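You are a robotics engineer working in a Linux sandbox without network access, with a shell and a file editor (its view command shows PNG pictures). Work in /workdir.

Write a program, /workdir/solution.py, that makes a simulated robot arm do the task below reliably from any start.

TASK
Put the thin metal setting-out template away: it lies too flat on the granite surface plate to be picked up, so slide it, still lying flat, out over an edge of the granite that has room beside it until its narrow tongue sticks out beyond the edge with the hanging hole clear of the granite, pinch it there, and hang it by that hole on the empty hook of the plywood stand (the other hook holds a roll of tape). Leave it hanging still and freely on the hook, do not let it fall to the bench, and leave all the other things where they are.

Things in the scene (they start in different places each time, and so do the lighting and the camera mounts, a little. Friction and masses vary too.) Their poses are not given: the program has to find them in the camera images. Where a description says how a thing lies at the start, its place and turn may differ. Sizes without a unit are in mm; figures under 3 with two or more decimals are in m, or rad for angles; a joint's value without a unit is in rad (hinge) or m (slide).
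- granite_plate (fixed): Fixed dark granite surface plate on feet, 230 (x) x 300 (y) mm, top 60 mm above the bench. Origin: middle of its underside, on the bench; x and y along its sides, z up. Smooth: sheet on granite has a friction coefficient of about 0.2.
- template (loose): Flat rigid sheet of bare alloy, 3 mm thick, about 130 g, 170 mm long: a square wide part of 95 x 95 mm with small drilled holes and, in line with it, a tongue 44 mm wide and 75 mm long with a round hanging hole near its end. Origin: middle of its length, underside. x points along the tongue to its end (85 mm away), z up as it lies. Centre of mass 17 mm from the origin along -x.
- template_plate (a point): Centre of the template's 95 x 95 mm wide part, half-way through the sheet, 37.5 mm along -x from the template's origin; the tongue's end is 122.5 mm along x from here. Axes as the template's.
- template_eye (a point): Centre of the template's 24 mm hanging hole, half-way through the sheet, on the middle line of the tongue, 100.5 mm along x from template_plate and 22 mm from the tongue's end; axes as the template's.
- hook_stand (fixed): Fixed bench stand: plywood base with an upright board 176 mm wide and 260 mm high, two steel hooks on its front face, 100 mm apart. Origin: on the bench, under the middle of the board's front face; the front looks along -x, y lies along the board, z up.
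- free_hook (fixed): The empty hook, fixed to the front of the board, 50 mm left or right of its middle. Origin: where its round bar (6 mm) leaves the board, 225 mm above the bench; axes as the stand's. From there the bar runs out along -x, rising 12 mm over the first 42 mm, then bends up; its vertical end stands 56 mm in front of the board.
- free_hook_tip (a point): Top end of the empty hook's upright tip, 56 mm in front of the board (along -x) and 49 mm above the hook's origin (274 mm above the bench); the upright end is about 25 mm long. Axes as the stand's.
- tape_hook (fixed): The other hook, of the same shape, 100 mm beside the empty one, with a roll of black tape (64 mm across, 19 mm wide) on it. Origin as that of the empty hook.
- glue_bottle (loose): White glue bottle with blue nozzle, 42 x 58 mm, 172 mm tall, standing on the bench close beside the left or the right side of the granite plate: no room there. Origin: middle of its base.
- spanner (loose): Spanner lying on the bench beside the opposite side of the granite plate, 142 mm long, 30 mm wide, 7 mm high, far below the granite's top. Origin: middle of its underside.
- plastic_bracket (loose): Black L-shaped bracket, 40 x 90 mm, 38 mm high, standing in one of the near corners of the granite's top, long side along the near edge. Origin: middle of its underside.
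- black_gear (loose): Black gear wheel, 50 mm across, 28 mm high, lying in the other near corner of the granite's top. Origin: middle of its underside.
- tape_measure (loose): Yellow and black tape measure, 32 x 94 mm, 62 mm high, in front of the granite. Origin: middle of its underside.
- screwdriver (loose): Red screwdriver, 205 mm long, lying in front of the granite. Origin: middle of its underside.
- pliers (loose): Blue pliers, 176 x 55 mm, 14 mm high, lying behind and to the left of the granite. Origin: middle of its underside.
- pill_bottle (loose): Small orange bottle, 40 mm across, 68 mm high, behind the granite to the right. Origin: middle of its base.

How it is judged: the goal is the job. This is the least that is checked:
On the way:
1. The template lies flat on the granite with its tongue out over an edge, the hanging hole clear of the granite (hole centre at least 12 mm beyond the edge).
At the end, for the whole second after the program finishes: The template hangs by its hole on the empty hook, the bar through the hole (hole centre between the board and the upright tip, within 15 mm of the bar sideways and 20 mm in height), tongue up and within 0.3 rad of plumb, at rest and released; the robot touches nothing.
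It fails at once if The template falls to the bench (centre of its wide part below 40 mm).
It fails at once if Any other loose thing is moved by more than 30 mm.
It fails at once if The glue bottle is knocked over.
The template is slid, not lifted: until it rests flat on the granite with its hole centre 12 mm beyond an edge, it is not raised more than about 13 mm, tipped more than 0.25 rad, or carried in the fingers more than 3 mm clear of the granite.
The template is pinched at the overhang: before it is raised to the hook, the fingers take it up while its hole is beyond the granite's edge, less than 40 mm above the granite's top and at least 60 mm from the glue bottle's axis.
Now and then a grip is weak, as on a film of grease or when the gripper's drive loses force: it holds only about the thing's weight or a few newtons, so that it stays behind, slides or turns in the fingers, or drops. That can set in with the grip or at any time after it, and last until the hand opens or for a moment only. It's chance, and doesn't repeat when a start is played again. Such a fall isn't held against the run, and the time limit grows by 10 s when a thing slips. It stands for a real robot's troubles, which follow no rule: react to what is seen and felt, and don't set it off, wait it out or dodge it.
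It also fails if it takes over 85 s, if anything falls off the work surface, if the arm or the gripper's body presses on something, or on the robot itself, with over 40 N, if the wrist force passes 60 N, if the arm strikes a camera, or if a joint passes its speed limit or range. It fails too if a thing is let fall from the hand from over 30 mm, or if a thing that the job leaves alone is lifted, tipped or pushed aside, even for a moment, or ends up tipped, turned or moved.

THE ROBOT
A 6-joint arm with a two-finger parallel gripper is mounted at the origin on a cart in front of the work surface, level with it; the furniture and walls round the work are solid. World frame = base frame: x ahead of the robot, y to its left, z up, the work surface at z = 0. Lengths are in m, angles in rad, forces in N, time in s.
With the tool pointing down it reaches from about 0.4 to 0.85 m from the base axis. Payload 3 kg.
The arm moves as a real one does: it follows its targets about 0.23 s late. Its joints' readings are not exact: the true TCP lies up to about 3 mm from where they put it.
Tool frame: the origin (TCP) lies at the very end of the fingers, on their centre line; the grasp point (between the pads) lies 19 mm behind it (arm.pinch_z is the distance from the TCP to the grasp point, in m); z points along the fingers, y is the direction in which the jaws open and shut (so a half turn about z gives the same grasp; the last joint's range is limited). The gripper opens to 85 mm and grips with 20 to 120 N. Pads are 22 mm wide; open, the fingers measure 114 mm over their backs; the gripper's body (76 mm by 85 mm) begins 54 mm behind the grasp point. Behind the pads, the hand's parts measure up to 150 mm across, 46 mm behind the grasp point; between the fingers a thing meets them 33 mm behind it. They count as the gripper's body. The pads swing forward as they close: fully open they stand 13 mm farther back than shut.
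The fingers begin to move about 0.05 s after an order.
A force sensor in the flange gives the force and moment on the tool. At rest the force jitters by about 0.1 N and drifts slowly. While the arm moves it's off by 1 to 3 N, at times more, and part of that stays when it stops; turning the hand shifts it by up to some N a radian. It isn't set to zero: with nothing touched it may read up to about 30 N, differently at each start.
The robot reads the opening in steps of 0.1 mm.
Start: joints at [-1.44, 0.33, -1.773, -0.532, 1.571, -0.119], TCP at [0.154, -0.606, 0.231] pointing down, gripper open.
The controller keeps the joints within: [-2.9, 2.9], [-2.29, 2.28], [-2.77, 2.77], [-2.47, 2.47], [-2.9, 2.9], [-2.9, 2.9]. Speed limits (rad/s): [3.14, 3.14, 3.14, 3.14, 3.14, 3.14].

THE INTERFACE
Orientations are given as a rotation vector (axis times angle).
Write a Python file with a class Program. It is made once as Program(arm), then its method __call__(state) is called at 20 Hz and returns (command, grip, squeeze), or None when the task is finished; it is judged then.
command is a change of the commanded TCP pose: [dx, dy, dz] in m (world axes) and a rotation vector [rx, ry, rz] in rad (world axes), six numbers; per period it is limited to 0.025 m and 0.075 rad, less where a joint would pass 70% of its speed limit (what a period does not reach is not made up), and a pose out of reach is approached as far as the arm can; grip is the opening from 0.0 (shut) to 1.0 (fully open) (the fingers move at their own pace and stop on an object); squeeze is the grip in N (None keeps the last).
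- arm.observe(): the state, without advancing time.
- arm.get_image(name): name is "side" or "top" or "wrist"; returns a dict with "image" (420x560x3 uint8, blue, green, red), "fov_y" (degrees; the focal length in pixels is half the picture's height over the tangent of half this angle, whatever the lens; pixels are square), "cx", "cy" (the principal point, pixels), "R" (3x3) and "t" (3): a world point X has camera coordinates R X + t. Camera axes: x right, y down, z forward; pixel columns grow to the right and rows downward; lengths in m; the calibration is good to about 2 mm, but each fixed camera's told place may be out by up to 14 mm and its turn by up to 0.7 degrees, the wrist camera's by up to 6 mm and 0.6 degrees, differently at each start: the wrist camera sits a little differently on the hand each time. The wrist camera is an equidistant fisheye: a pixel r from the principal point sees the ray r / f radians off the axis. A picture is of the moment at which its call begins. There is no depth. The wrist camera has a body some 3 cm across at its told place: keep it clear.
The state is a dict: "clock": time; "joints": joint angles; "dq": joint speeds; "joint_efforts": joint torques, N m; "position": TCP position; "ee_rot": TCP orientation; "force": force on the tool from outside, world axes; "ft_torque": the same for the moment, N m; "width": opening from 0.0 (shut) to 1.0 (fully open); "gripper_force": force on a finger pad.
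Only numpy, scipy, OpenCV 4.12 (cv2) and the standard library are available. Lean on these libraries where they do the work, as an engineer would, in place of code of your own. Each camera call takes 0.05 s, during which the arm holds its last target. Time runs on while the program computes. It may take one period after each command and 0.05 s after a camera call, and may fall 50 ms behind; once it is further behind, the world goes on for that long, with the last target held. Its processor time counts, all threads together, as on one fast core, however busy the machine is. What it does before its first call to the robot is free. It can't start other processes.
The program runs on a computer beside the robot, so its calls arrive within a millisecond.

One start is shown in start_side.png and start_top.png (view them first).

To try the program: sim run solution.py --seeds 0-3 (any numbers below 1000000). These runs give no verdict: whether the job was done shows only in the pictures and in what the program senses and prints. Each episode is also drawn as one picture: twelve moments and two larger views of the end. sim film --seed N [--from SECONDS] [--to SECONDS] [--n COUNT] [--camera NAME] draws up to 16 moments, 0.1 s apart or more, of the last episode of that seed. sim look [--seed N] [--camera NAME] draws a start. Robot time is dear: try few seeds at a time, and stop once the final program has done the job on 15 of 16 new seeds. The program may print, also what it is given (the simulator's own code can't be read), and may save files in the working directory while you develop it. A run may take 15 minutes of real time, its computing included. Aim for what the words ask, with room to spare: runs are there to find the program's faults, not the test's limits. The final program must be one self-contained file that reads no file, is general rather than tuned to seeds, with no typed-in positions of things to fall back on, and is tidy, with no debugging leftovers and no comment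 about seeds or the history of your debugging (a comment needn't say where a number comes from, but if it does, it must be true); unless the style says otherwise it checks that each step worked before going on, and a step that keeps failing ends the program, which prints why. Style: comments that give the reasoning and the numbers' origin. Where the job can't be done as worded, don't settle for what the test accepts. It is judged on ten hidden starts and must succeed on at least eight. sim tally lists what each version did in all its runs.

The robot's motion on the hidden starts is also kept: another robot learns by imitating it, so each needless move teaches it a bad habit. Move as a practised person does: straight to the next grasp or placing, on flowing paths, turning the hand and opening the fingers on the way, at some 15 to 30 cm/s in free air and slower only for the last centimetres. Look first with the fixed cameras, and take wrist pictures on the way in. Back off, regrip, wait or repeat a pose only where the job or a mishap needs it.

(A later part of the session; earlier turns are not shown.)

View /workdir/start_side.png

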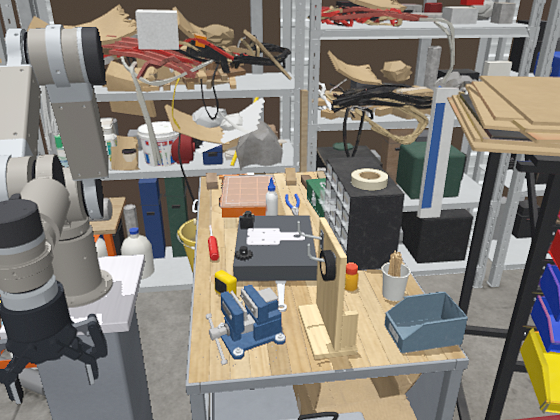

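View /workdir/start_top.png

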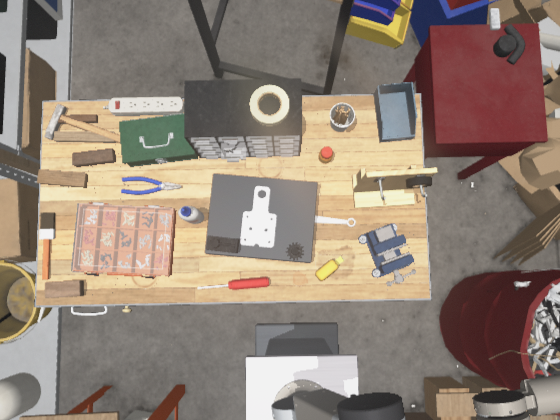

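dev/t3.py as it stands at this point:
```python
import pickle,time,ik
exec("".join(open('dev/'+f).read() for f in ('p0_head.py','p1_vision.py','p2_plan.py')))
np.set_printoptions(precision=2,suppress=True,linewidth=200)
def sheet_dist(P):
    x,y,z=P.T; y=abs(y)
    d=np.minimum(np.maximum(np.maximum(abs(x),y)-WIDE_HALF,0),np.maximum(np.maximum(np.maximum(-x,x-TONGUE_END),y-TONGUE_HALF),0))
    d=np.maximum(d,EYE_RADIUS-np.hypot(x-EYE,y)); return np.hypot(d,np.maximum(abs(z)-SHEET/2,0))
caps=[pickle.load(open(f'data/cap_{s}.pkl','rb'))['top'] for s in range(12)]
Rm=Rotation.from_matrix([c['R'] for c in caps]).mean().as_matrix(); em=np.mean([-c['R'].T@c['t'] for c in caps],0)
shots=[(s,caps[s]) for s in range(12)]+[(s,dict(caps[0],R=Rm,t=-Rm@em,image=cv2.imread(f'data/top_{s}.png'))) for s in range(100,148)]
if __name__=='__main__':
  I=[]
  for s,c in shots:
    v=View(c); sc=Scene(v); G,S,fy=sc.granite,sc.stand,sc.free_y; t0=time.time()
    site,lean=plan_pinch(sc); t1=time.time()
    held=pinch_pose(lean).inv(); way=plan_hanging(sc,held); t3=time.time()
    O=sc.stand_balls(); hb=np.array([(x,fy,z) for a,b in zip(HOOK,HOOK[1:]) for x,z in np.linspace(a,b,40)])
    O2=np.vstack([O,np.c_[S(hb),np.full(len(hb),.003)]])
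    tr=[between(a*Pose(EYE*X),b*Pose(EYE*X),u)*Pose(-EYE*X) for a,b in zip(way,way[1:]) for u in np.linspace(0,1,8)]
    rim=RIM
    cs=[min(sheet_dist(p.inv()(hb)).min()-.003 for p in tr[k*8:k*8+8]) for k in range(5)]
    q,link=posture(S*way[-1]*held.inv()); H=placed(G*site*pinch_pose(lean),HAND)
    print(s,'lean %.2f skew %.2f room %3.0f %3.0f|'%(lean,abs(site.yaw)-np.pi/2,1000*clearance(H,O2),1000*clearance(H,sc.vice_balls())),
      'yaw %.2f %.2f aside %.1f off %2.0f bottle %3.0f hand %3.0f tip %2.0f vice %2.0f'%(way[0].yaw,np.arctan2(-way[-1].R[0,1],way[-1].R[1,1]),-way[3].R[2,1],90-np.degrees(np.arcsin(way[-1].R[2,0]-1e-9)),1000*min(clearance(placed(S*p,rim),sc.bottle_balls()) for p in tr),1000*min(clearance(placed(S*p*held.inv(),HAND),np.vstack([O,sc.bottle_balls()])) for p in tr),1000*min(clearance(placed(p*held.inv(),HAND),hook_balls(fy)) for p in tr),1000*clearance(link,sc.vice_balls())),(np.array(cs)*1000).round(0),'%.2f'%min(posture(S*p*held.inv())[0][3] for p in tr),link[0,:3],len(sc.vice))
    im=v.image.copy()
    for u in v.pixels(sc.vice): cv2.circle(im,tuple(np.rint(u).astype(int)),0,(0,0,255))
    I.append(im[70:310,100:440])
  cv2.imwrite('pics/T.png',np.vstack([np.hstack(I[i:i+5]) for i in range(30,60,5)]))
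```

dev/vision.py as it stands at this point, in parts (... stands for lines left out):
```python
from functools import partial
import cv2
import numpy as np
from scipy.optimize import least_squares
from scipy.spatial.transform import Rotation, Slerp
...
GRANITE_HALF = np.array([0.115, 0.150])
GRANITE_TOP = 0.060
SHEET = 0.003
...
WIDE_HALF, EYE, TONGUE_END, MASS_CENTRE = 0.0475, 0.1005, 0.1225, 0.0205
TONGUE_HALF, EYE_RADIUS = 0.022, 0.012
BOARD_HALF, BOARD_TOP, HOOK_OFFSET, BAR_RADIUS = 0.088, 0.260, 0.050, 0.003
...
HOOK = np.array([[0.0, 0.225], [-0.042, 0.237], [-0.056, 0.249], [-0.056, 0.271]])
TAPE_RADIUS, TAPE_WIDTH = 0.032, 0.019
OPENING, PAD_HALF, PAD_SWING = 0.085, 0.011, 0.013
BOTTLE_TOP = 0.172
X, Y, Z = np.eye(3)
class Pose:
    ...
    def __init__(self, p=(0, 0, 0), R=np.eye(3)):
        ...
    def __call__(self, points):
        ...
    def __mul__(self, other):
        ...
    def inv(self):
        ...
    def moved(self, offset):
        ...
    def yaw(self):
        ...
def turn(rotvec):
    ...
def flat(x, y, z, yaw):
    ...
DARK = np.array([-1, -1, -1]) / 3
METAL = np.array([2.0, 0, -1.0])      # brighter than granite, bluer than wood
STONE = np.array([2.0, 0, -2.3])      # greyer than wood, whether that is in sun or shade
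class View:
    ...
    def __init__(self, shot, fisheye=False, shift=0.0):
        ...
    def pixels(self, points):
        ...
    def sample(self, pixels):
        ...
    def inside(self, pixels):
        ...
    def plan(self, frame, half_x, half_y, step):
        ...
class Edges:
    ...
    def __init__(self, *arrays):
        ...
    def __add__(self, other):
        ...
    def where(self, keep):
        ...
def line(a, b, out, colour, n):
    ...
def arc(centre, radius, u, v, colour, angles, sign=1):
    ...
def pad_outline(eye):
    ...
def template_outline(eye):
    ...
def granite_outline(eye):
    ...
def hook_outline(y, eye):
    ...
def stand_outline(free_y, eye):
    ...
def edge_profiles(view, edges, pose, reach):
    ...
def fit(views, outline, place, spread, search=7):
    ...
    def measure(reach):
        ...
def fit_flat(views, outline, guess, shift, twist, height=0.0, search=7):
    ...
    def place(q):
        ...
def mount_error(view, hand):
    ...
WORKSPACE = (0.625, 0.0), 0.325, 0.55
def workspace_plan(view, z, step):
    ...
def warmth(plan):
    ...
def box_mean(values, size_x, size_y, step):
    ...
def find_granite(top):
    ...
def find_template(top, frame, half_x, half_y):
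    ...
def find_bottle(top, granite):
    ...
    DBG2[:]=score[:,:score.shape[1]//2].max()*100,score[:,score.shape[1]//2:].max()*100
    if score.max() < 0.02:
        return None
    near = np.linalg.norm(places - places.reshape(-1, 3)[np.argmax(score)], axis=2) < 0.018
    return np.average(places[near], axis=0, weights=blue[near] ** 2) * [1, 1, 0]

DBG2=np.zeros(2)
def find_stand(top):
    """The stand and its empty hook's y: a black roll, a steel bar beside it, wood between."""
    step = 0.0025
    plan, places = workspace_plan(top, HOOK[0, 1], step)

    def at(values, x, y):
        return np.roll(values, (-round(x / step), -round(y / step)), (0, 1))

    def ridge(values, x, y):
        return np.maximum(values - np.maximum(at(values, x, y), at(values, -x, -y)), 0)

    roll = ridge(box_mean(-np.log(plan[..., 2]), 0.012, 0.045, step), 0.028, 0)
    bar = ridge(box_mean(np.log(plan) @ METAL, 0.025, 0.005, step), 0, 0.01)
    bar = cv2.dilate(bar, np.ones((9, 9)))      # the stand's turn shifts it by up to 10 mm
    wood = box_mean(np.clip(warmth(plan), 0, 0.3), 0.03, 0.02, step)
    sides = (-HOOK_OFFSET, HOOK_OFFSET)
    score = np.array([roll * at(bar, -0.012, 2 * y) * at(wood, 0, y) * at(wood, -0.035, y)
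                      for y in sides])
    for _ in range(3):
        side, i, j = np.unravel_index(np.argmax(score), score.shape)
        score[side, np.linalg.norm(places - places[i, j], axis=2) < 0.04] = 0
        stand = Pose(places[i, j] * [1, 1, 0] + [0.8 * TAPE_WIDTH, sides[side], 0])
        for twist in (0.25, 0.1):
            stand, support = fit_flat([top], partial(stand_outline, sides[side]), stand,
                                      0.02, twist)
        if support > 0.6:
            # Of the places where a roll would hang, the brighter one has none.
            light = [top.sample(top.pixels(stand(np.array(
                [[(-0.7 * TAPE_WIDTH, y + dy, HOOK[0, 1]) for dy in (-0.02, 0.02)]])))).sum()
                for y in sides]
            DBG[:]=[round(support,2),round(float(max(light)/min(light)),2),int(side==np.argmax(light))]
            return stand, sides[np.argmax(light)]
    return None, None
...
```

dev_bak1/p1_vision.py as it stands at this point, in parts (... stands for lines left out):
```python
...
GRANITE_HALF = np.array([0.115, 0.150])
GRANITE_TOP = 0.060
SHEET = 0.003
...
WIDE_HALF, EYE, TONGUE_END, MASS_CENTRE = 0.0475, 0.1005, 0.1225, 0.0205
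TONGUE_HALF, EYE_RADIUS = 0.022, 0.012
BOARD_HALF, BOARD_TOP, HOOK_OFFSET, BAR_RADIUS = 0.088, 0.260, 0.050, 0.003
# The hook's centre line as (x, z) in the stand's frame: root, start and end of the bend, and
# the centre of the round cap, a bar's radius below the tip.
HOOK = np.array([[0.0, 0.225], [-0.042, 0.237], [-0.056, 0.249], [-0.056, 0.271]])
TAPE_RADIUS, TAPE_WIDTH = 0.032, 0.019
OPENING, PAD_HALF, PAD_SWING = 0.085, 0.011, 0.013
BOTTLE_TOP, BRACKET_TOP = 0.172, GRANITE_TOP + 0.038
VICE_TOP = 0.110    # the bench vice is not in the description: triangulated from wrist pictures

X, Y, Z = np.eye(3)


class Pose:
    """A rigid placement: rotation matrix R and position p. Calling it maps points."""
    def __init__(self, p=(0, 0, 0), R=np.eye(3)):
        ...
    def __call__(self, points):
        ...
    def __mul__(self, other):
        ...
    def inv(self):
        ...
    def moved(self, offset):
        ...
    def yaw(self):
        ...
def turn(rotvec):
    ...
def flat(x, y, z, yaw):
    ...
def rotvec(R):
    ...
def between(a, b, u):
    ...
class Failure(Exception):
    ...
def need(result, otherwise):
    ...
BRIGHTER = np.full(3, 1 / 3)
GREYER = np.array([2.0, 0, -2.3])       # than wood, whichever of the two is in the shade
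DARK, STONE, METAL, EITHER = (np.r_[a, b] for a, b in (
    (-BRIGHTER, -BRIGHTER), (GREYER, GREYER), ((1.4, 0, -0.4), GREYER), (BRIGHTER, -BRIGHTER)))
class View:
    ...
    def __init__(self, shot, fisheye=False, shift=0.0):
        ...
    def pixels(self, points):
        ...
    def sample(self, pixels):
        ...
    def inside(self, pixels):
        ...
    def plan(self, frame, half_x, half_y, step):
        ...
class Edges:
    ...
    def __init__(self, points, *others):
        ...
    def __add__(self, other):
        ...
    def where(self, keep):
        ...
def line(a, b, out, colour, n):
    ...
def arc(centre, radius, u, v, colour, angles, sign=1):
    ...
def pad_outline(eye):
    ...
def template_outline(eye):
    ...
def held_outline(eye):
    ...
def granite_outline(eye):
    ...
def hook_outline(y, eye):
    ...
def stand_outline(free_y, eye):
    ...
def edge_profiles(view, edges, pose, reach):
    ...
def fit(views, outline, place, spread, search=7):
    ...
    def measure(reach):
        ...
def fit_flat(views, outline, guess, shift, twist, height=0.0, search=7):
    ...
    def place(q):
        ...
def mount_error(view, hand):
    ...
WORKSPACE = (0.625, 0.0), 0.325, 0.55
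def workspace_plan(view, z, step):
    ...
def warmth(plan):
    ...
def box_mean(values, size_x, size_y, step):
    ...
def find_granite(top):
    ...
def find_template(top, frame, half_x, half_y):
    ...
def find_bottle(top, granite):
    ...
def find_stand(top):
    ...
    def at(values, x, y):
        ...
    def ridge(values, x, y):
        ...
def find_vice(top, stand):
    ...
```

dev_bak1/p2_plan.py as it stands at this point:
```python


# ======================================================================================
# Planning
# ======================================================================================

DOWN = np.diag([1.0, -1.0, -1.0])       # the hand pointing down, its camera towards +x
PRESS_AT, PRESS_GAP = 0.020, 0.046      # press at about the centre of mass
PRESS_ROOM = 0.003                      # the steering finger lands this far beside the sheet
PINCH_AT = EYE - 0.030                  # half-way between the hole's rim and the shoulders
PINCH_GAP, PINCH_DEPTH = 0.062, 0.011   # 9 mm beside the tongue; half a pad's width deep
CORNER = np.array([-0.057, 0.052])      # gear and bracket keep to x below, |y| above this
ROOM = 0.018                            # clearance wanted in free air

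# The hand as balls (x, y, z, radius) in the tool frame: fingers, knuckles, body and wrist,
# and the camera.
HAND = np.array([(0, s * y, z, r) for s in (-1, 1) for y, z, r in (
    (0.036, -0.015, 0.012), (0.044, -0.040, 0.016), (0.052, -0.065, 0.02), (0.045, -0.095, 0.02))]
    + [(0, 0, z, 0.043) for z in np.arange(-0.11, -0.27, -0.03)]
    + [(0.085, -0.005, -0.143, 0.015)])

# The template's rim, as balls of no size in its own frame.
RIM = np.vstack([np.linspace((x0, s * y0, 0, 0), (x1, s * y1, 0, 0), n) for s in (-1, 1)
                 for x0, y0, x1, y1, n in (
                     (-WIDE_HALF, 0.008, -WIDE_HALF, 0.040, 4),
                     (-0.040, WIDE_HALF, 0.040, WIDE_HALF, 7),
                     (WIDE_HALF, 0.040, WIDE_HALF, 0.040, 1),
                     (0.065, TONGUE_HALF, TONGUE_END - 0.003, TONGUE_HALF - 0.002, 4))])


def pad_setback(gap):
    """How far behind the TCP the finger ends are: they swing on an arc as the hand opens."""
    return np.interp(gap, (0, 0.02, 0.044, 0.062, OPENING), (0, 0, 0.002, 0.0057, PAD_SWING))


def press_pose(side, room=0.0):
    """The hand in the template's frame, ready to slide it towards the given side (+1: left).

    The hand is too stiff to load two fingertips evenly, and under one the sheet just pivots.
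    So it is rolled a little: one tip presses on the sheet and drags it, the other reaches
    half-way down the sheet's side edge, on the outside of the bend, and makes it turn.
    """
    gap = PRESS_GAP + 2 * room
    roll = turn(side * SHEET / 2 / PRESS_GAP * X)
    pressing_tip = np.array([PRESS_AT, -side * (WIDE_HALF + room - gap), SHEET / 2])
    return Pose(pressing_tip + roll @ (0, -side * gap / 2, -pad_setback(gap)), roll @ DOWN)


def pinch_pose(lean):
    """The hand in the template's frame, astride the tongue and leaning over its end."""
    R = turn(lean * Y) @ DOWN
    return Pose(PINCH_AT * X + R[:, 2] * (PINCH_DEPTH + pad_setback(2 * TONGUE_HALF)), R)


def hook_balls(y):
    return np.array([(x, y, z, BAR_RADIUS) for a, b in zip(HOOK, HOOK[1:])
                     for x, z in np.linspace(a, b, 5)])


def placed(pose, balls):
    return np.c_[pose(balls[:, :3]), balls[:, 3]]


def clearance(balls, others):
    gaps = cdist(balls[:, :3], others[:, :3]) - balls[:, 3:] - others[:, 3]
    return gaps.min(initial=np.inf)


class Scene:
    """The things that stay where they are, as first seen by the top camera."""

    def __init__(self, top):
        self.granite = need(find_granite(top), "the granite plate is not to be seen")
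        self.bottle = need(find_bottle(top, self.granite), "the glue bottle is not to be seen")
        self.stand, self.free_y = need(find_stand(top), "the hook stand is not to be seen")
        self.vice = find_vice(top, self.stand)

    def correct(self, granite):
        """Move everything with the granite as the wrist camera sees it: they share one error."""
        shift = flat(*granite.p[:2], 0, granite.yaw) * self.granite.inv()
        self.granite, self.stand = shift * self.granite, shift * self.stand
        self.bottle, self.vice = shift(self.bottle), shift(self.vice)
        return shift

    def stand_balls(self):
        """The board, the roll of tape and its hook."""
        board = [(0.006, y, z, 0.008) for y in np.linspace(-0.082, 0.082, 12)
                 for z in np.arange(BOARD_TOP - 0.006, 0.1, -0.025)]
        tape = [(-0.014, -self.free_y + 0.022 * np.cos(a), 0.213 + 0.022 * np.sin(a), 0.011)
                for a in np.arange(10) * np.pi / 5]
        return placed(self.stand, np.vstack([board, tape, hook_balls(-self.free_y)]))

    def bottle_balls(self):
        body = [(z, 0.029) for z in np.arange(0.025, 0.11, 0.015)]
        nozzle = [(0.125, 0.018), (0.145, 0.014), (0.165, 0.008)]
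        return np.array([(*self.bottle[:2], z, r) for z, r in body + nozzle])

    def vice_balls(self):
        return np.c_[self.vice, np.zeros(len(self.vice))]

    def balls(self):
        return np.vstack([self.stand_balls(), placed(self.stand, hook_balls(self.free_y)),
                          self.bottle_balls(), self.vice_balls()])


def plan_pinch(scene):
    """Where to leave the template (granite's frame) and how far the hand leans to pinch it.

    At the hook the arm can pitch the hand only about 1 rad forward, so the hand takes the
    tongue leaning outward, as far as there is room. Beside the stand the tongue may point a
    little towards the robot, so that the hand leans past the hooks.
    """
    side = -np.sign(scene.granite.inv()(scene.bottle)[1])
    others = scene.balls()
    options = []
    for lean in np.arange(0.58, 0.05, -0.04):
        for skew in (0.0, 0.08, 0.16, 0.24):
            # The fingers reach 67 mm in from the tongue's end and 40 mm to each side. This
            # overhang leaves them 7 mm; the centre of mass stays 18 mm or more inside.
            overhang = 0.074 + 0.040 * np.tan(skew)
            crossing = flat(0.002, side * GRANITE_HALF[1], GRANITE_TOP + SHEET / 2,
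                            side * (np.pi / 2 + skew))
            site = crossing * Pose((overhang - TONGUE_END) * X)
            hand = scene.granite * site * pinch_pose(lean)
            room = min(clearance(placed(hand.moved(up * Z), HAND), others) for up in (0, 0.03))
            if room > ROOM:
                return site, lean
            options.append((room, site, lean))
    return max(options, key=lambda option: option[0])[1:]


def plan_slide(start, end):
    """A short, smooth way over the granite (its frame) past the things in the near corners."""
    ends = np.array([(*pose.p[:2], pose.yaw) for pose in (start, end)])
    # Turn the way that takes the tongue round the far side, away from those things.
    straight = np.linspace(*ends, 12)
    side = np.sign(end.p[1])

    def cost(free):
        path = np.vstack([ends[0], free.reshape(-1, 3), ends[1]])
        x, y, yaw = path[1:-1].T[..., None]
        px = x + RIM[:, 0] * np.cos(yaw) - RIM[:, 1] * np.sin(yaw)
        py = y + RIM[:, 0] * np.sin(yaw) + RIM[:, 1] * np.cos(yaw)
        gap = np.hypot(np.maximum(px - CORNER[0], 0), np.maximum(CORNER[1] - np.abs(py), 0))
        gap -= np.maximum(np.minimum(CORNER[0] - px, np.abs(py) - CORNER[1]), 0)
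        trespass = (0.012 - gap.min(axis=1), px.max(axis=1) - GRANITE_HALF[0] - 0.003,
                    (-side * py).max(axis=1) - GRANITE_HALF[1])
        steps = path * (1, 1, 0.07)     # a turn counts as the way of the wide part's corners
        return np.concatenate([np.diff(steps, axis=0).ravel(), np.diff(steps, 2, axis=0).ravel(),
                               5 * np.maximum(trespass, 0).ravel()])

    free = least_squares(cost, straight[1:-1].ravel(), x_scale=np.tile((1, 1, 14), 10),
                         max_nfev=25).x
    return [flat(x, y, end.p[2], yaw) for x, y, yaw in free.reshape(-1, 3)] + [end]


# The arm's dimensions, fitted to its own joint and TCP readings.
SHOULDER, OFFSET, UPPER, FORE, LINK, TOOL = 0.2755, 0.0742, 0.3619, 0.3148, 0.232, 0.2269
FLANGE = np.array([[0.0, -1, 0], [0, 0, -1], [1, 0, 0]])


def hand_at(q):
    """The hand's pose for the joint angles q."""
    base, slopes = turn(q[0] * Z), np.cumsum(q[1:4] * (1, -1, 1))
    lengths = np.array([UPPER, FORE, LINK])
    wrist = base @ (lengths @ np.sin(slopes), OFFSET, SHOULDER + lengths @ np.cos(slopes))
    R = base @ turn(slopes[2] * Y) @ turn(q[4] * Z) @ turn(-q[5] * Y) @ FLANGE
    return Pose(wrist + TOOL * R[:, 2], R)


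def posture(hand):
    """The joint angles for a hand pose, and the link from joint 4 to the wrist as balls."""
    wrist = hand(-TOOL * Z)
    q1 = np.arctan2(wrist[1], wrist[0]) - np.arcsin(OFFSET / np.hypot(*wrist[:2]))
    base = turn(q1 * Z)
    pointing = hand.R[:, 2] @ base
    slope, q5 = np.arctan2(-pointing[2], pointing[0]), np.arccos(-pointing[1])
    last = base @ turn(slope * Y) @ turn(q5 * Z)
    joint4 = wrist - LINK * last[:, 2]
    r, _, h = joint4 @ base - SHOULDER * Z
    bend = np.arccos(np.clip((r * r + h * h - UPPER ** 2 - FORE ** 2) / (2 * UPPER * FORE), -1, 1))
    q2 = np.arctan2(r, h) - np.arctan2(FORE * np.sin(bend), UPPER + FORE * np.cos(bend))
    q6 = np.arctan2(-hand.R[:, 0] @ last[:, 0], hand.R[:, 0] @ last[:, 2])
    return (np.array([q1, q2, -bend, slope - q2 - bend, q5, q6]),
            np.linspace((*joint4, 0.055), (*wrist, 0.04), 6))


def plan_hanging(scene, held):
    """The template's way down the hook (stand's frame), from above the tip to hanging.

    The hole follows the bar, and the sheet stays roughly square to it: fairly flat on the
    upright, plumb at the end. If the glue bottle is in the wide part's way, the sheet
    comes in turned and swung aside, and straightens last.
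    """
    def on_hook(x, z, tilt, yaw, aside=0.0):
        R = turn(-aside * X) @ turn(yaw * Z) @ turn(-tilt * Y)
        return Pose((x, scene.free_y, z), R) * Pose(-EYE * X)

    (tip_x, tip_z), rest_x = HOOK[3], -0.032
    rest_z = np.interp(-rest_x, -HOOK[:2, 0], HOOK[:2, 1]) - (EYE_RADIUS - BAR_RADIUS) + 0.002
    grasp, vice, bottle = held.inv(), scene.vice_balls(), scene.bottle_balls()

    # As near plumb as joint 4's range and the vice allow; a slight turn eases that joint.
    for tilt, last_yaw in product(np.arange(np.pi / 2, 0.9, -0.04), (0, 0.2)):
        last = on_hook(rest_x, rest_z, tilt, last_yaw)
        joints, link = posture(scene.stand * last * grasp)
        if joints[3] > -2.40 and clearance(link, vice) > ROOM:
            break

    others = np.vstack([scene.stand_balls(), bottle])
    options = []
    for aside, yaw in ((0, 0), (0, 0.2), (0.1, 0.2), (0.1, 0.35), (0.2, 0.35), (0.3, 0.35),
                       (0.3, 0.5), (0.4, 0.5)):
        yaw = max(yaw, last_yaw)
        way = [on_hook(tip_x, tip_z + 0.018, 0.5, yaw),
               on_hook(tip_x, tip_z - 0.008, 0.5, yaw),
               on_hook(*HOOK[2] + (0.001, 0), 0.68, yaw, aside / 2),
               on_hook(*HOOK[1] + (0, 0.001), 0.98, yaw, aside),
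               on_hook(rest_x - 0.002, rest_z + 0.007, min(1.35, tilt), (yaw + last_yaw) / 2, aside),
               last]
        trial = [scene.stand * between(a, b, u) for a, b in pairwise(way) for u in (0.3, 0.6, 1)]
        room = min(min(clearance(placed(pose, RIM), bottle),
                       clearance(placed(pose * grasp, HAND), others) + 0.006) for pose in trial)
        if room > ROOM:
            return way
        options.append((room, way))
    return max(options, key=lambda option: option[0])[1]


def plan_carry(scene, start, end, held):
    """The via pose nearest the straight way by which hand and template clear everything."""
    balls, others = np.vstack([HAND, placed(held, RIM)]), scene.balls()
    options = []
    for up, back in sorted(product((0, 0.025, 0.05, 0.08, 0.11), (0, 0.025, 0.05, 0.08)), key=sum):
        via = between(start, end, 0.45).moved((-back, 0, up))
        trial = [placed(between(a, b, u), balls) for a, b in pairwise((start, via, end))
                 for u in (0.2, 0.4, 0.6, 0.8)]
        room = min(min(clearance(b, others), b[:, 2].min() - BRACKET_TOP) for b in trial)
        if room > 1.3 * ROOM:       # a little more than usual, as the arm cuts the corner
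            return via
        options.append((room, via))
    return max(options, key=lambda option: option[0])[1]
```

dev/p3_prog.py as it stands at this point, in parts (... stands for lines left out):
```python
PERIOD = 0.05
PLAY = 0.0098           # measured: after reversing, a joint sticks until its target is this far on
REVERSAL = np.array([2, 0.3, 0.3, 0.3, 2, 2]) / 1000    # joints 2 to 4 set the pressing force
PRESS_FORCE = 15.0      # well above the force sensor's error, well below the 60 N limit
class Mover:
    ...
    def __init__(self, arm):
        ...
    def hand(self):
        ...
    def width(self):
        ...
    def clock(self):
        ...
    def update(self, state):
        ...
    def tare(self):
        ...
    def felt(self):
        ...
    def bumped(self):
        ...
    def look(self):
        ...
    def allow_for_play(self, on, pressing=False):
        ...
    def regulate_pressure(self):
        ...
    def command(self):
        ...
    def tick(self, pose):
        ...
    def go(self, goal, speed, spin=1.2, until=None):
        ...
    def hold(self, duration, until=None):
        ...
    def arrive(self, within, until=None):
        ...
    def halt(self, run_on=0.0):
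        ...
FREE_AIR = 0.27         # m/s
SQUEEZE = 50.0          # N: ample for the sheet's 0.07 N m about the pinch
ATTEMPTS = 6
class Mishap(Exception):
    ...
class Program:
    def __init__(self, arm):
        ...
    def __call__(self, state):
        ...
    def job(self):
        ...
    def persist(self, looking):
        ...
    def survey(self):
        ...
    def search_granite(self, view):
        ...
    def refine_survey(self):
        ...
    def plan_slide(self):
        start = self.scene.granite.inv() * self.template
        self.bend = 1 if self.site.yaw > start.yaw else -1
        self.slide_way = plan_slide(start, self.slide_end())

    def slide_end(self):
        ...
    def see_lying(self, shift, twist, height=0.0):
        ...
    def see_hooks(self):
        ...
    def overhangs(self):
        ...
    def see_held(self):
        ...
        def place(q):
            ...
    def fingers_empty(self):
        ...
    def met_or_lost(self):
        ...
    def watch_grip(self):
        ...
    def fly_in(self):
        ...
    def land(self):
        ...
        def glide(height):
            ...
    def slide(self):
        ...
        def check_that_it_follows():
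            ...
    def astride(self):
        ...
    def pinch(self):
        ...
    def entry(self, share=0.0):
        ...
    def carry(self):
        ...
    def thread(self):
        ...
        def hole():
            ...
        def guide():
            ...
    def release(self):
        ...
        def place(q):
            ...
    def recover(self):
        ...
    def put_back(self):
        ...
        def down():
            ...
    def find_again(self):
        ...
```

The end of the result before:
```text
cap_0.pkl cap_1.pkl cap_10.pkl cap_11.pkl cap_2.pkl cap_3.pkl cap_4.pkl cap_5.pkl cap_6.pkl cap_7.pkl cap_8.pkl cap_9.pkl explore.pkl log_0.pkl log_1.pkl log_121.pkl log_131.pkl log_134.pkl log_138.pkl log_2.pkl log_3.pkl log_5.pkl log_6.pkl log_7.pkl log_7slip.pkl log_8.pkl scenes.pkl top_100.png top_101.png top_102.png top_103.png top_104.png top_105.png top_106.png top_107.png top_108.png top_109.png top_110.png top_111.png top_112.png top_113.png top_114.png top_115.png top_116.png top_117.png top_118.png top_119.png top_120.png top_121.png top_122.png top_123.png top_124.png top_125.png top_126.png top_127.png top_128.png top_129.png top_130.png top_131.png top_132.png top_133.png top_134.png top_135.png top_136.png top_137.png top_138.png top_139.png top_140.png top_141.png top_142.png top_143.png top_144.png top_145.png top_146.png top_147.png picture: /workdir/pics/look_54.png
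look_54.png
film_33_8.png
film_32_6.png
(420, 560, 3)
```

```bash
cd /workdir && for s in $(seq 300 359); do f=$(sim look --seed $s --camera top | awk '{print $2}'); mv $f data/top_$s.png; done
cat > dev/t13.py <<'EOF'
exec(open('dev/t3.py').read().split("if __name__")[0])
I=[]
home=Pose((.154,-.606,.231),hand_at(np.array([-1.44, 0.33, -1.773, -0.532, 1.571, -0.119])).R)
for s in range(300,360):
    v=View(dict(caps[0],R=Rm,t=-Rm@em,image=cv2.imread(f'data/top_{s}.png'))); im=v.image.copy()
    def dots(P,c):
        for u in v.pixels(P): cv2.circle(im,tuple(np.rint(u).astype(int)),0,c)
    try:
        sc=Scene(v); G=sc.granite; T=need(find_template(v,G),'template'); site,lean=plan_pinch(sc); held=pinch_pose(lean).inv(); way=plan_hanging(sc,held)
        b=np.sign(site.yaw-(G.inv()*T).yaw); above=(T*press_pose(b,.003)).moved(.14*Z); back=home.p-above.p; P=[home,above.moved(.08*back/np.linalg.norm(back)),above*Pose((-.01,0,.04))]
        fly=min(clearance(placed(between(a,c,u),HAND),sc.balls()) for a,c in pairwise(P) for u in np.linspace(0,1,30))
        tr=[sc.stand*between(a,c,u) for a,c in pairwise(way) for u in (.3,.6,1)]; q,link=posture(tr[-1]*held.inv())
        print(s,'side %2d lean %.2f room %3.0f fly %3.0f off %2.0f bottle %3.0f hand %3.0f vice %3.0f q4 %.2f nv %d'%(b,lean,1000*pinch_room(sc,G*site,lean),1000*fly,90-np.degrees(np.arcsin(way[-1].R[2,0]-1e-9)),1000*min(clearance(placed(p,RIM),sc.bottle_balls()) for p in tr),1000*min(clearance(placed(p*held.inv(),HAND),np.vstack([sc.stand_balls(),sc.bottle_balls()])) for p in tr),1000*clearance(link,sc.vice_balls()),q[3],len(sc.vice)),plan_landing(G.inv()*T,b)[0])
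        dots(sc.vice,(0,0,255)); dots(T(RIM[:,:3]),(0,0,255)); dots(sc.stand(hook_balls(sc.free_y)[:,:3]),(0,255,0)); dots(sc.bottle_balls()[-2:,:3],(0,255,255)); dots(G(granite_outline(G.inv()(v.eye)).points),(0,255,0))
    except Failure as e: print(s,'FAIL',e)
    im=im[150:310,170:450].copy(); cv2.putText(im,str(s),(2,14),0,.5,(0,255,0),1); I.append(im)
cv2.imwrite('pics/T.png',np.vstack([np.hstack(I[i:i+6]) for i in range(0,60,6)]))
EOF
OMP_NUM_THREADS=1 python3 dev/t13.py
```

View /workdir/pics/T.png

```text
300 side  1 lean 0.58 room 327 fly  59 off  0 bottle  25 hand  13 vice  64 q4 -2.27 nv 125 0.0
301 side -1 lean 0.50 room  18 fly  98 off  0 bottle 395 hand  14 vice  37 q4 -2.26 nv 144 0.0
302 side -1 lean 0.58 room  18 fly  96 off  0 bottle 364 hand  20 vice  63 q4 -2.37 nv 137 0.0045
303 side  1 lean 0.58 room 333 fly  62 off  0 bottle  75 hand  20 vice  32 q4 -2.34 nv 143 0.0
304 side  1 lean 0.58 room 333 fly  48 off  0 bottle  81 hand  20 vice  19 q4 -2.38 nv 132 0.0
305 side -1 lean 0.58 room  23 fly 105 off  2 bottle 499 hand  14 vice  19 q4 -2.06 nv 133 0.009
306 side -1 lean 0.06 room  15 fly 102 off 30 bottle 343 hand  24 vice  53 q4 -2.40 nv 139 0.0
307 side -1 lean 0.18 room  19 fly 104 off 16 bottle 391 hand  21 vice  24 q4 -2.34 nv 134 0.0
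308 side  1 lean 0.58 room 334 fly  50 off  0 bottle  21 hand  13 vice  60 q4 -2.36 nv 154 0.0
309 side -1 lean 0.30 room  18 fly  93 off  9 bottle 380 hand  18 vice  20 q4 -2.33 nv 142 0.0
310 side -1 lean 0.58 room  22 fly 103 off  0 bottle 382 hand  20 vice  36 q4 -2.36 nv 142 0.0
311 side -1 lean 0.58 room  19 fly 106 off  0 bottle 451 hand  13 vice  36 q4 -2.28 nv 141 0.0
312 side  1 lean 0.58 room 332 fly  54 off  0 bottle 138 hand  13 vice  31 q4 -1.96 nv 135 0.0
313 side -1 lean 0.58 room  24 fly 105 off  0 bottle 398 hand  13 vice  45 q4 -2.36 nv 136 0.0
314 side -1 lean 0.54 room  18 fly 106 off  0 bottle 402 hand  13 vice  61 q4 -2.35 nv 120 0.009
315 side -1 lean 0.58 room  24 fly 103 off  0 bottle 471 hand  20 vice  24 q4 -2.32 nv 127 0.0
316 side -1 lean 0.58 room  28 fly 110 off  0 bottle 444 hand  20 vice  28 q4 -2.29 nv 139 0.0
317 side  1 lean 0.58 room 330 fly  96 off  0 bottle  25 hand  13 vice  39 q4 -2.29 nv 128 0.009
318 side -1 lean 0.58 room  23 fly 106 off  0 bottle 483 hand  20 vice  24 q4 -2.29 nv 123 0.0
319 side  1 lean 0.58 room 331 fly  77 off  0 bottle 141 hand  13 vice  22 q4 -1.98 nv 148 0.0045
320 side -1 lean 0.58 room  22 fly 100 off  0 bottle 368 hand  20 vice  68 q4 -2.39 nv 149 0.0
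321 side -1 lean 0.54 room  20 fly  78 off  2 bottle 445 hand  14 vice  26 q4 -2.28 nv 141 0.0
322 side  1 lean 0.58 room 331 fly  90 off  2 bottle  96 hand  21 vice  18 q4 -2.24 nv 134 0.009
323 side -1 lean 0.22 room  19 fly 104 off 18 bottle 460 hand  22 vice  27 q4 -2.07 nv 139 0.0
324 side  1 lean 0.58 room 327 fly  76 off  0 bottle 104 hand  13 vice  30 q4 -1.98 nv 142 0.009
325 side -1 lean 0.58 room  20 fly 108 off  0 bottle 487 hand  20 vice  28 q4 -2.29 nv 140 0.0
326 side  1 lean 0.58 room 332 fly 103 off  2 bottle  75 hand  14 vice  26 q4 -1.97 nv 138 0.0
327 side -1 lean 0.58 room  22 fly 105 off  0 bottle 412 hand  13 vice  47 q4 -2.37 nv 136 0.0
328 side  1 lean 0.58 room 330 fly 102 off  0 bottle  22 hand  17 vice  40 q4 -2.32 nv 150 0.0
329 side -1 lean 0.58 room  23 fly 106 off  0 bottle 363 hand  13 vice  69 q4 -2.36 nv 139 0.0
330 side -1 lean 0.58 room  19 fly 107 off  0 bottle 535 hand  13 vice  28 q4 -2.09 nv 147 0.0
331 side  1 lean 0.58 room 328 fly  38 off  0 bottle 122 hand  20 vice  45 q4 -2.29 nv 144 0.0
332 side -1 lean 0.58 room  22 fly 106 off  2 bottle 491 hand  14 vice  26 q4 -2.03 nv 120 0.0
333 side -1 lean 0.58 room  19 fly 102 off  0 bottle 389 hand  13 vice  59 q4 -2.35 nv 114 0.0
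334 side -1 lean 0.58 room  34 fly 107 off  0 bottle 537 hand  13 vice  28 q4 -1.83 nv 126 0.00225
335 side -1 lean 0.06 room  17 fly  96 off 25 bottle 358 hand  25 vice  27 q4 -2.30 nv 151 0.0
336 side  1 lean 0.58 room 329 fly  74 off  2 bottle  18 hand  14 vice  96 q4 -2.37 nv 129 0.0
337 side -1 lean 0.58 room  19 fly 107 off  0 bottle 472 hand  13 vice  27 q4 -1.91 nv 123 0.0
338 side -1 lean 0.58 room  25 fly 106 off  0 bottle 499 hand  13 vice  30 q4 -2.08 nv 129 0.0
339 side -1 lean 0.58 room  22 fly 106 off  0 bottle 375 hand  13 vice  79 q4 -2.34 nv 132 0.009
340 side -1 lean 0.58 room  27 fly  94 off  0 bottle 522 hand  13 vice  31 q4 -1.82 nv 126 0.00225
341 side  1 lean 0.58 room 331 fly  68 off  0 bottle  38 hand  13 vice  60 q4 -2.24 nv 131 0.0
342 side  1 lean 0.58 room 329 fly  90 off  0 bottle  24 hand  18 vice  59 q4 -2.32 nv 135 0.009
343 side -1 lean 0.42 room  20 fly  85 off 14 bottle 373 hand  20 vice  93 q4 -2.37 nv 149 0.0
344 side  1 lean 0.58 room 329 fly 102 off  0 bottle 130 hand  20 vice  20 q4 -2.29 nv 143 0.0
345 side -1 lean 0.58 room  23 fly 100 off  0 bottle 354 hand  13 vice  59 q4 -2.36 nv 149 0.006749999999999999
346 side  1 lean 0.58 room 333 fly  82 off  0 bottle 126 hand  13 vice  22 q4 -2.18 nv 137 0.0
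347 side -1 lean 0.42 room  19 fly  85 off  0 bottle 457 hand  13 vice  22 q4 -2.36 nv 138 0.0
348 side -1 lean 0.58 room  24 fly 105 off  0 bottle 431 hand  20 vice  38 q4 -2.33 nv 144 0.0
349 side  1 lean 0.58 room 330 fly  77 off  0 bottle  22 hand  13 vice  54 q4 -2.36 nv 134 0.0
350 side  1 lean 0.58 room 331 fly  70 off  2 bottle 117 hand  14 vice  19 q4 -2.03 nv 140 0.009
351 side -1 lean 0.58 room  22 fly  99 off  0 bottle 342 hand  13 vice  80 q4 -2.34 nv 113 0.0
352 side -1 lean 0.58 room  22 fly 105 off  0 bottle 509 hand  13 vice  38 q4 -1.80 nv 123 0.0
353 side -1 lean 0.58 room  22 fly 103 off  2 bottle 444 hand  21 vice  22 q4 -2.32 nv 146 0.0
354 side -1 lean 0.10 room  19 fly 104 off 25 bottle 480 hand  25 vice  21 q4 -2.01 nv 135 0.0
355 side -1 lean 0.22 room  19 fly 107 off 18 bottle 490 hand  29 vice  21 q4 -2.32 nv 119 0.0
356 side -1 lean 0.38 room  19 fly  93 off  9 bottle 450 hand  18 vice  22 q4 -2.19 nv 148 0.0
357 side -1 lean 0.58 room  24 fly 107 off  0 bottle 357 hand  13 vice  70 q4 -2.33 nv 132 0.0
358 side -1 lean 0.58 room  22 fly 109 off  0 bottle 484 hand  20 vice  32 q4 -2.19 nv 122 0.0
359 side  1 lean 0.58 room 332 fly  44 off  0 bottle  19 hand  13 vice  49 q4 -2.26 nv 151 0.0
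```

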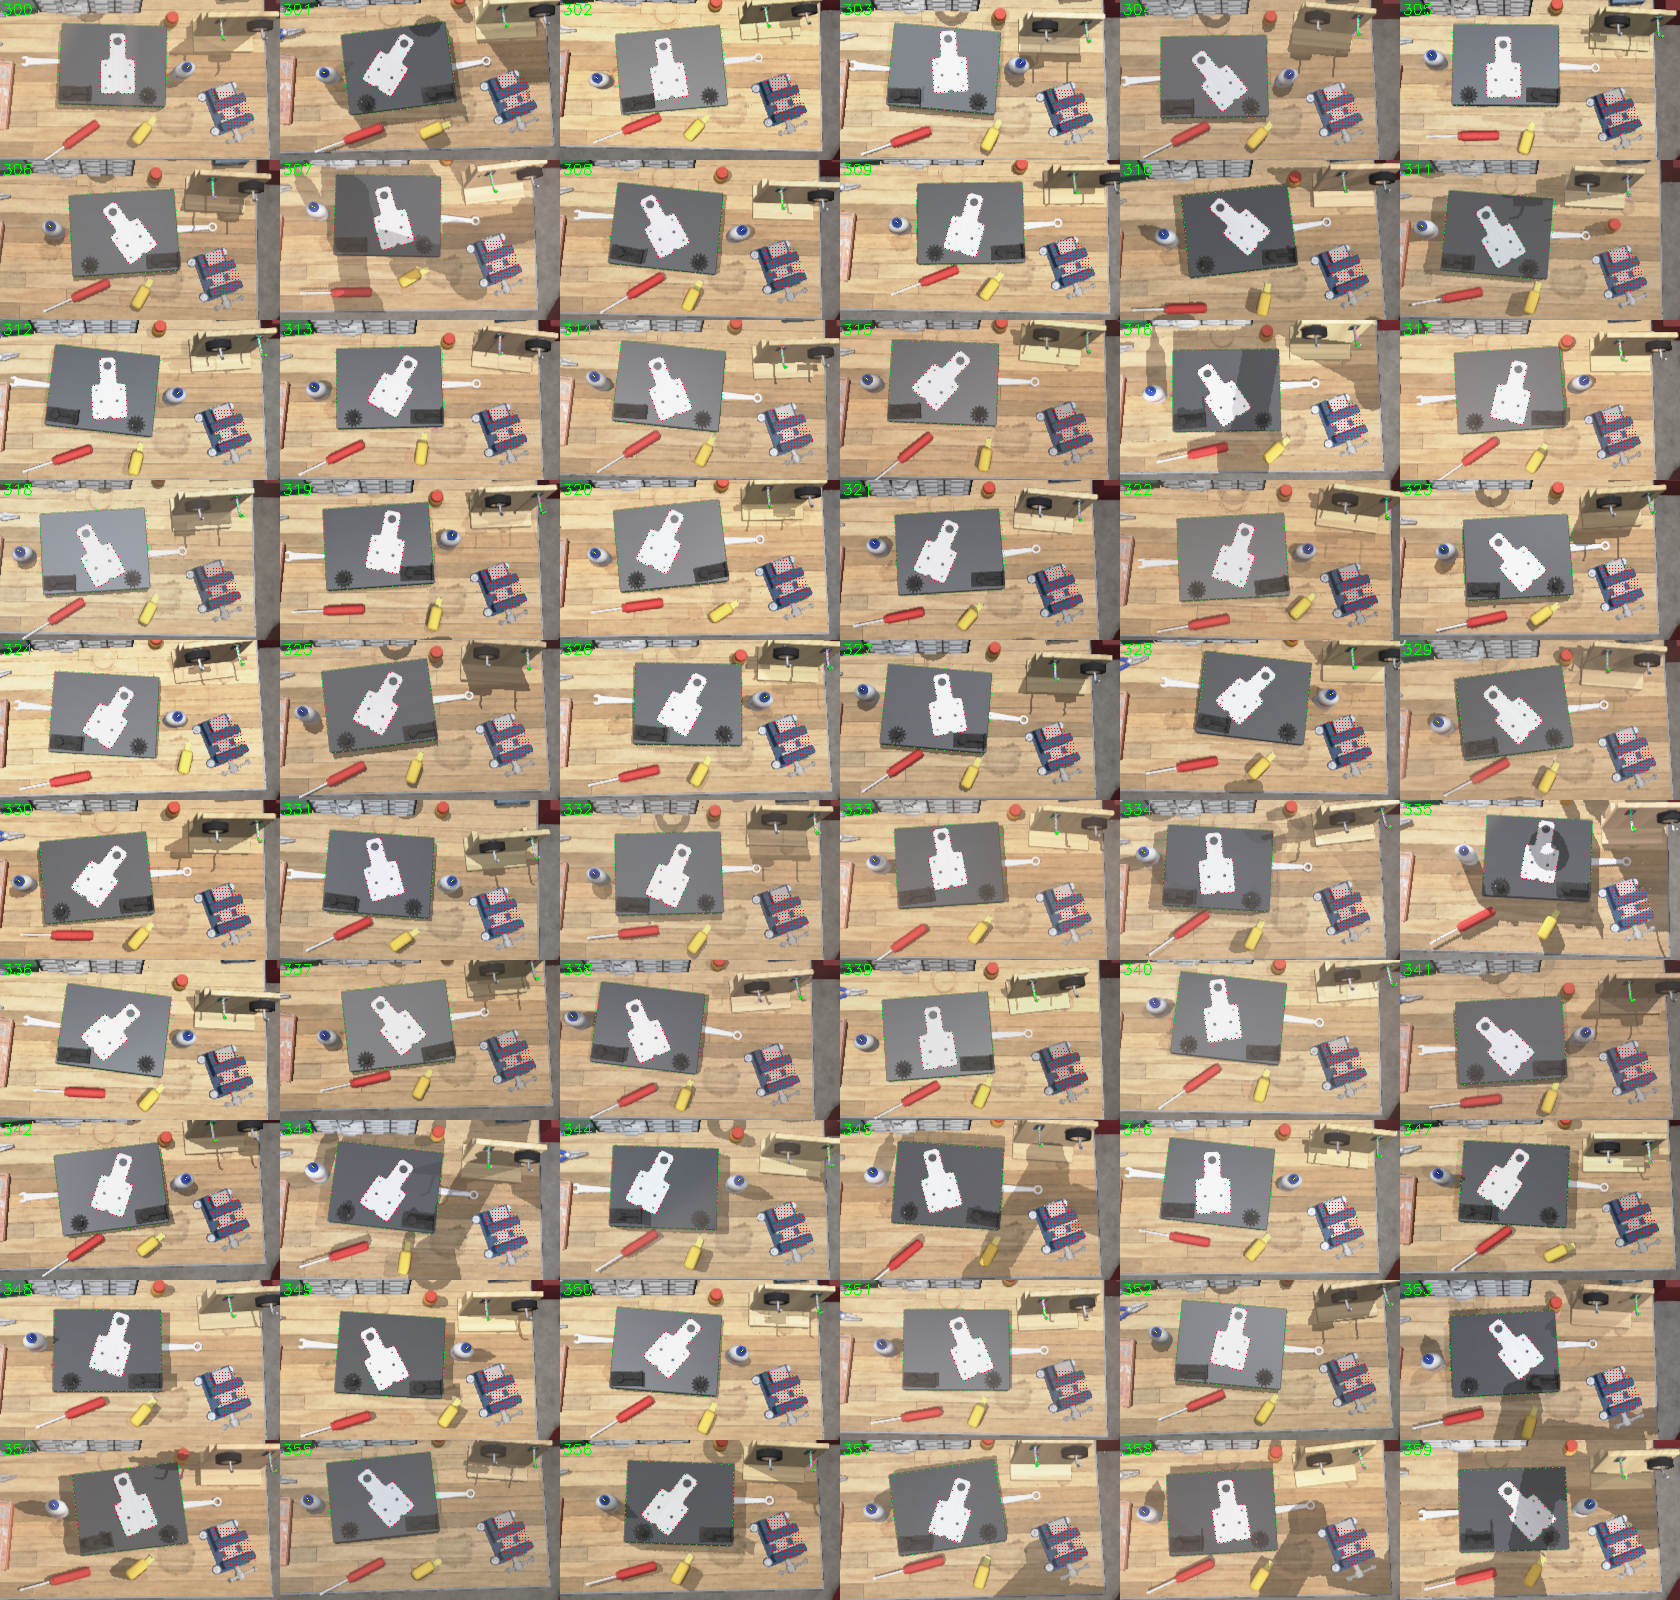

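```bash
cd /workdir && cat > dev/t14.py <<'EOF'
exec(open('dev/t3.py').read().split("if __name__")[0])
shots+=[(s,dict(caps[0],R=Rm,t=-Rm@em,image=cv2.imread(f'data/top_{s}.png'))) for s in range(300,360)]
R=[];im=np.full((700,700,3),255,'u1'); px=lambda P:np.rint(np.c_[200-P[:,1]*1000,300-P[:,0]*1000]*1.2).astype(int)
for s,c in shots:
    v=View(c); sc=Scene(v); G=sc.granite; site,lean=plan_pinch(sc)
    plan,pl=v.plan(G*Pose((.1,-.2,.068)),.18,.2,.003); red=box_mean(np.log(plan[...,2]/plan[...,1])*(plan[...,2]>90),.03,.03,.003); P=pl.reshape(-1,3)[np.argmax(red)]
    g=G.inv()(P); cv2.circle(im,tuple(px(g[None])[0]),24,(0,0,255))
    if site.p[1]>0: continue
    T=find_template(v,G); st=G.inv()*T; end=site*flat(.003,-.003,0,-.012); way=[st]+plan_slide(st,end)+[end]
    W=[between(a,b,u) for a,b in pairwise(way) for u in (0,.33,.66,1)]
    rim=np.vstack([w(RIM[:,:3]) for w in W]); d=np.linalg.norm(rim[:,:2]-g[:2],axis=1).min()-.02
    cv2.polylines(im,[px(np.array([w((TONGUE_END,.02,0)) for w in W]))],False,(255,0,0))
    B=np.array([(*P[:2],z,.02) for z in (.03,.05)])
    R.append((d*1000,s,g[:2]*1000,1000*clearance(placed(G*site*pinch_pose(lean),HAND),B),red.max()))
cv2.rectangle(im,*map(tuple,px(np.array([[.115,.15],[-.115,-.15]]))),(0,0,0))
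R.sort(key=lambda r:r[0])
for r in R[:10]: print(r)
print(min(r[3] for r in R),min(r[4] for r in R)); cv2.imwrite('pics/T.png',im)
EOF
OMP_NUM_THREADS=1 python3 dev/t14.py
```

View /workdir/pics/T.png

```text
(np.float64(6.660451557304746), 353, array([ 133., -154.]), np.float64(68.280134574955), np.float32(0.6120774))
(np.float64(7.425577100058221), 310, array([ 130., -175.]), np.float64(70.70120296303011), np.float32(0.59148884))
(np.float64(13.406182879708929), 144, array([ 136., -163.]), np.float64(73.57362857263657), np.float32(0.5296759))
(np.float64(16.324563869237657), 306, array([ 160., -100.]), np.float64(123.02640319287273), np.float32(0.5595981))
(np.float64(21.13386347042155), 329, array([ 139., -166.]), np.float64(81.3157905463388), np.float32(0.5505716))
(np.float64(21.79149961685738), 134, array([ 121., -172.]), np.float64(61.321307650026895), np.float32(0.6171611))
(np.float64(25.39866649998591), 316, array([ 163., -115.]), np.float64(105.44083916267896), np.float32(0.58961076))
(np.float64(26.616985992301746), 112, array([ 157., -124.]), np.float64(101.80079754213054), np.float32(0.6404923))
(np.float64(30.240536072859435), 354, array([ 133., -166.]), np.float64(59.48033103017214), np.float32(0.52205765))
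(np.float64(33.5528772885778), 355, array([ 154., -178.]), np.float64(77.91203528307447), np.float32(0.51632136))
52.609579525598704 0.47946137
```

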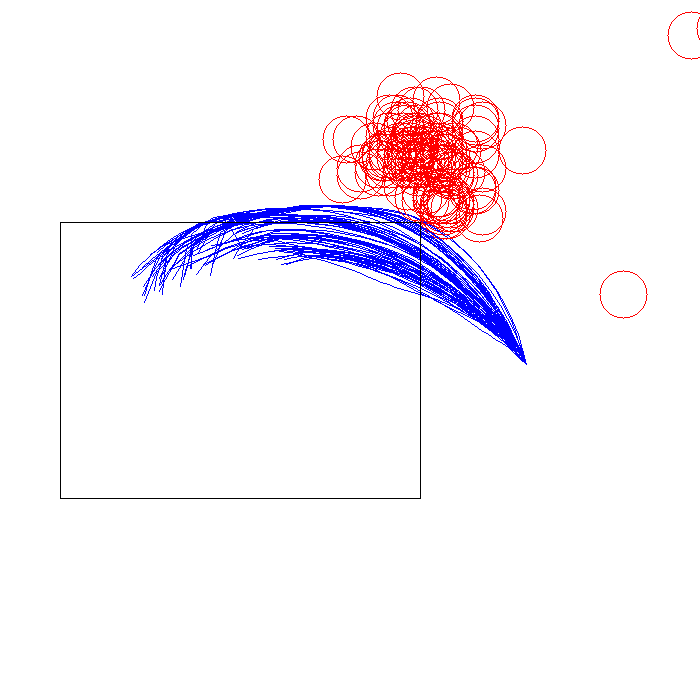

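```bash
cd /workdir && python3 - <<'EOF'
p=open('dev/p1_vision.py').read()
p=p.replace('''def find_stand(top):''','''def find_pills(top, granite):
    """The pill bottle as a ball round its red top, if it is near the granite's far right."""
    step = 0.003
    plan, places = top.plan(granite * Pose((0.11, -0.16, PILLS_TOP)), 0.10, 0.12, step)
    red = box_mean(np.log(plan[..., 2] / plan[..., 1]), 0.03, 0.03, step)
    if red.max() < 0.38:        # wood gives about 0.2, the bottle 0.5 or more
        return np.zeros((0, 4))
    return np.array([[*places.reshape(-1, 3)[np.argmax(red), :2], PILLS_TOP - 0.01, PILLS_RADIUS]])


def find_stand(top):''')
p=p.replace("BOTTLE_TOP, BRACKET_TOP = 0.172, GRANITE_TOP + 0.038\n","BOTTLE_TOP, BRACKET_TOP, PILLS_TOP, PILLS_RADIUS = 0.172, GRANITE_TOP + 0.038, 0.068, 0.020\n")
open('dev/p1_vision.py','w').write(p)
p=open('dev/p2_plan.py').read()
p=p.replace('''        self.vice = find_vice(top, self.stand)
''','''        self.vice, self.pills = find_vice(top, self.stand), find_pills(top, self.granite)
''')
p=p.replace('''        self.bottle, self.vice = shift(self.bottle), shift(self.vice)
''','''        self.bottle, self.vice = shift(self.bottle), shift(self.vice)
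        self.pills = placed(shift, self.pills)
''')
p=p.replace("self.bottle_balls(), self.vice_balls()])","self.bottle_balls(), self.vice_balls(), self.pills])")
old=p[p.index('def plan_slide('):p.index('    free = least_squares(cost')]
p=p.replace(old,'''def plan_slide(start, end, pills):
    """Ten via poses of a short, smooth way past the near corners and the pill bottle.

    All is in the granite's frame, so the turn takes the tongue round the far side.
    """
    ends = np.array([(*pose.p[:2], pose.yaw) for pose in (start, end)])
    straight = np.linspace(*ends, 12)
    side = np.sign(end.p[1])

    def cost(free):
        path = np.vstack([ends[0], free.reshape(-1, 3), ends[1]])
        x, y, yaw = path[1:-1].T[..., None]
        px = x + RIM[:, 0] * np.cos(yaw) - RIM[:, 1] * np.sin(yaw)
        py = y + RIM[:, 0] * np.sin(yaw) + RIM[:, 1] * np.cos(yaw)
        trespass = [0.012 - corner_gap(px, py).min(axis=1),
                    px.max(axis=1) - GRANITE_HALF[0] - 0.003,
                    (-side * py).max(axis=1) - GRANITE_HALF[1]]
        trespass += [r + 0.025 - np.hypot(px - a, py - b).min(axis=1) for a, b, _, r in pills]
        steps = path * (1, 1, 0.07)     # a turn counts as the way of the wide part's corners
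        return np.concatenate([np.diff(steps, axis=0).ravel(), np.diff(steps, 2, axis=0).ravel(),
                               5 * np.maximum(trespass, 0).ravel()])

''')
open('dev/p2_plan.py','w').write(p)
p=open('dev/p3_prog.py').read()
p=p.replace('''        start = self.scene.granite.inv() * self.template
''','''        to_granite = self.scene.granite.inv()
        start = to_granite * self.template
''')
p=p.replace("plan_slide(start, self.slide_end())","plan_slide(start, self.slide_end(), placed(to_granite, self.scene.pills))")
open('dev/p3_prog.py','w').write(p)
p=open('dev/t14.py').read()
p=p.replace("plan_slide(st,end)","plan_slide(st,end,placed(G.inv(),sc.pills))")
p=p.replace("R.append((d*1000,s,","R.append((d*1000,s,round(1000*corner_gap(*np.vstack([w(RIM[:,:3]) for w in W[6:]]).T[:2]).min()),np.round(1000*(sc.pills[:,:2]-P[:2])),")
p=p.replace("print(min(r[3] for r in R),min(r[4] for r in R));","print(sorted((r[2],r[1]) for r in R)[:8],[(r[1],r[3],r[4]) for r in R if len(r[3])==0 or abs(r[3]).max()>4]);")
open('dev/t14.py','w').write(p)
EOF
OMP_NUM_THREADS=1 python3 dev/t14.py; python3 - <<'EOF'
import os; os.chdir('/workdir')
exec(open('dev/t3.py').read().split("if __name__")[0])
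o=[]
for s,c in shots:
    v=View(c); G=find_granite(v); plan,pl=v.plan(G*Pose((.11,-.16,.068)),.1,.12,.003); red=box_mean(np.log(plan[...,2]/plan[...,1]),.03,.03,.003); o.append((np.percentile(red,80),red.max()))
print(np.min(o,0),np.max(o,0))
EOF
```

```text
(np.float64(22.147272368122817), 134, 6, array([[-0., -0.]]), array([ 121., -172.]), np.float64(61.321307650026895), np.float32(0.6171611))
(np.float64(22.74736776269459), 144, 5, array([[-0., -0.]]), array([ 136., -163.]), np.float64(73.57362857263657), np.float32(0.5296759))
(np.float64(22.96665642824111), 310, 5, array([[-0., -0.]]), array([ 130., -175.]), np.float64(70.70120296303011), np.float32(0.59148884))
(np.float64(25.78864373401697), 353, 7, array([[ 0., -0.]]), array([ 133., -154.]), np.float64(68.280134574955), np.float32(0.6120774))
(np.float64(26.33137400669056), 112, 8, array([[-0., -0.]]), array([ 157., -124.]), np.float64(101.80079754213054), np.float32(0.6404923))
(np.float64(30.636924625170497), 354, 8, array([[ 0., -0.]]), array([ 133., -166.]), np.float64(59.48033103017214), np.float32(0.52205765))
(np.float64(32.679455194652775), 306, 9, array([[ 0., -0.]]), array([ 160., -100.]), np.float64(123.02640319287273), np.float32(0.5595981))
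(np.float64(33.5528772885778), 355, 6, array([[-0., -0.]]), array([ 154., -178.]), np.float64(77.91203528307447), np.float32(0.51632136))
(np.float64(34.76928120150501), 121, 7, array([[-0., -0.]]), array([151., -85.]), np.float64(120.50677207376194), np.float32(0.54806256))
(np.float64(34.85393063132047), 316, 8, array([[-0., -0.]]), array([ 163., -115.]), np.float64(105.44083916267896), np.float32(0.58961076))
[(4, 3), (4, 131), (4, 318), (5, 111), (5, 127), (5, 144), (5, 310), (5, 327)] [(345, array([[ 6., -0.]]), array([ 202., -130.])), (311, array([], shape=(0, 2), dtype=float64), array([  55., -319.])), (314, array([[12., -1.]]), array([ 196., -166.])), (133, array([[9., 0.]]), array([ 199., -196.])), (347, array([[15., -1.]]), array([ 193., -133.])), (131, array([[ 9., -1.]]), array([ 199., -142.])), (318, array([[6., 0.]]), array([ 202., -196.])), (142, array([[15., -0.]]), array([ 193., -148.])), (129, array([[6., 0.]]), array([ 202., -124.])), (114, array([[12., -0.]]), array([ 196., -202.])), (113, array([[15., -4.]]), array([ 193., -139.])), (3, array([[ 9., -1.]]), array([ 193., -196.])), (108, array([[-9.,  3.]]), array([ 217., -163.])), (335, array([[-67., 305.]]), array([ 271., -376.])), (356, array([[-85., 293.]]), array([ 277., -400.]))]
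Traceback (most recent call last):
  File "<stdin>", line 2, in <module>
  File "<string>", line 1, in <module>
ModuleNotFoundError: No module named 'ik'
```

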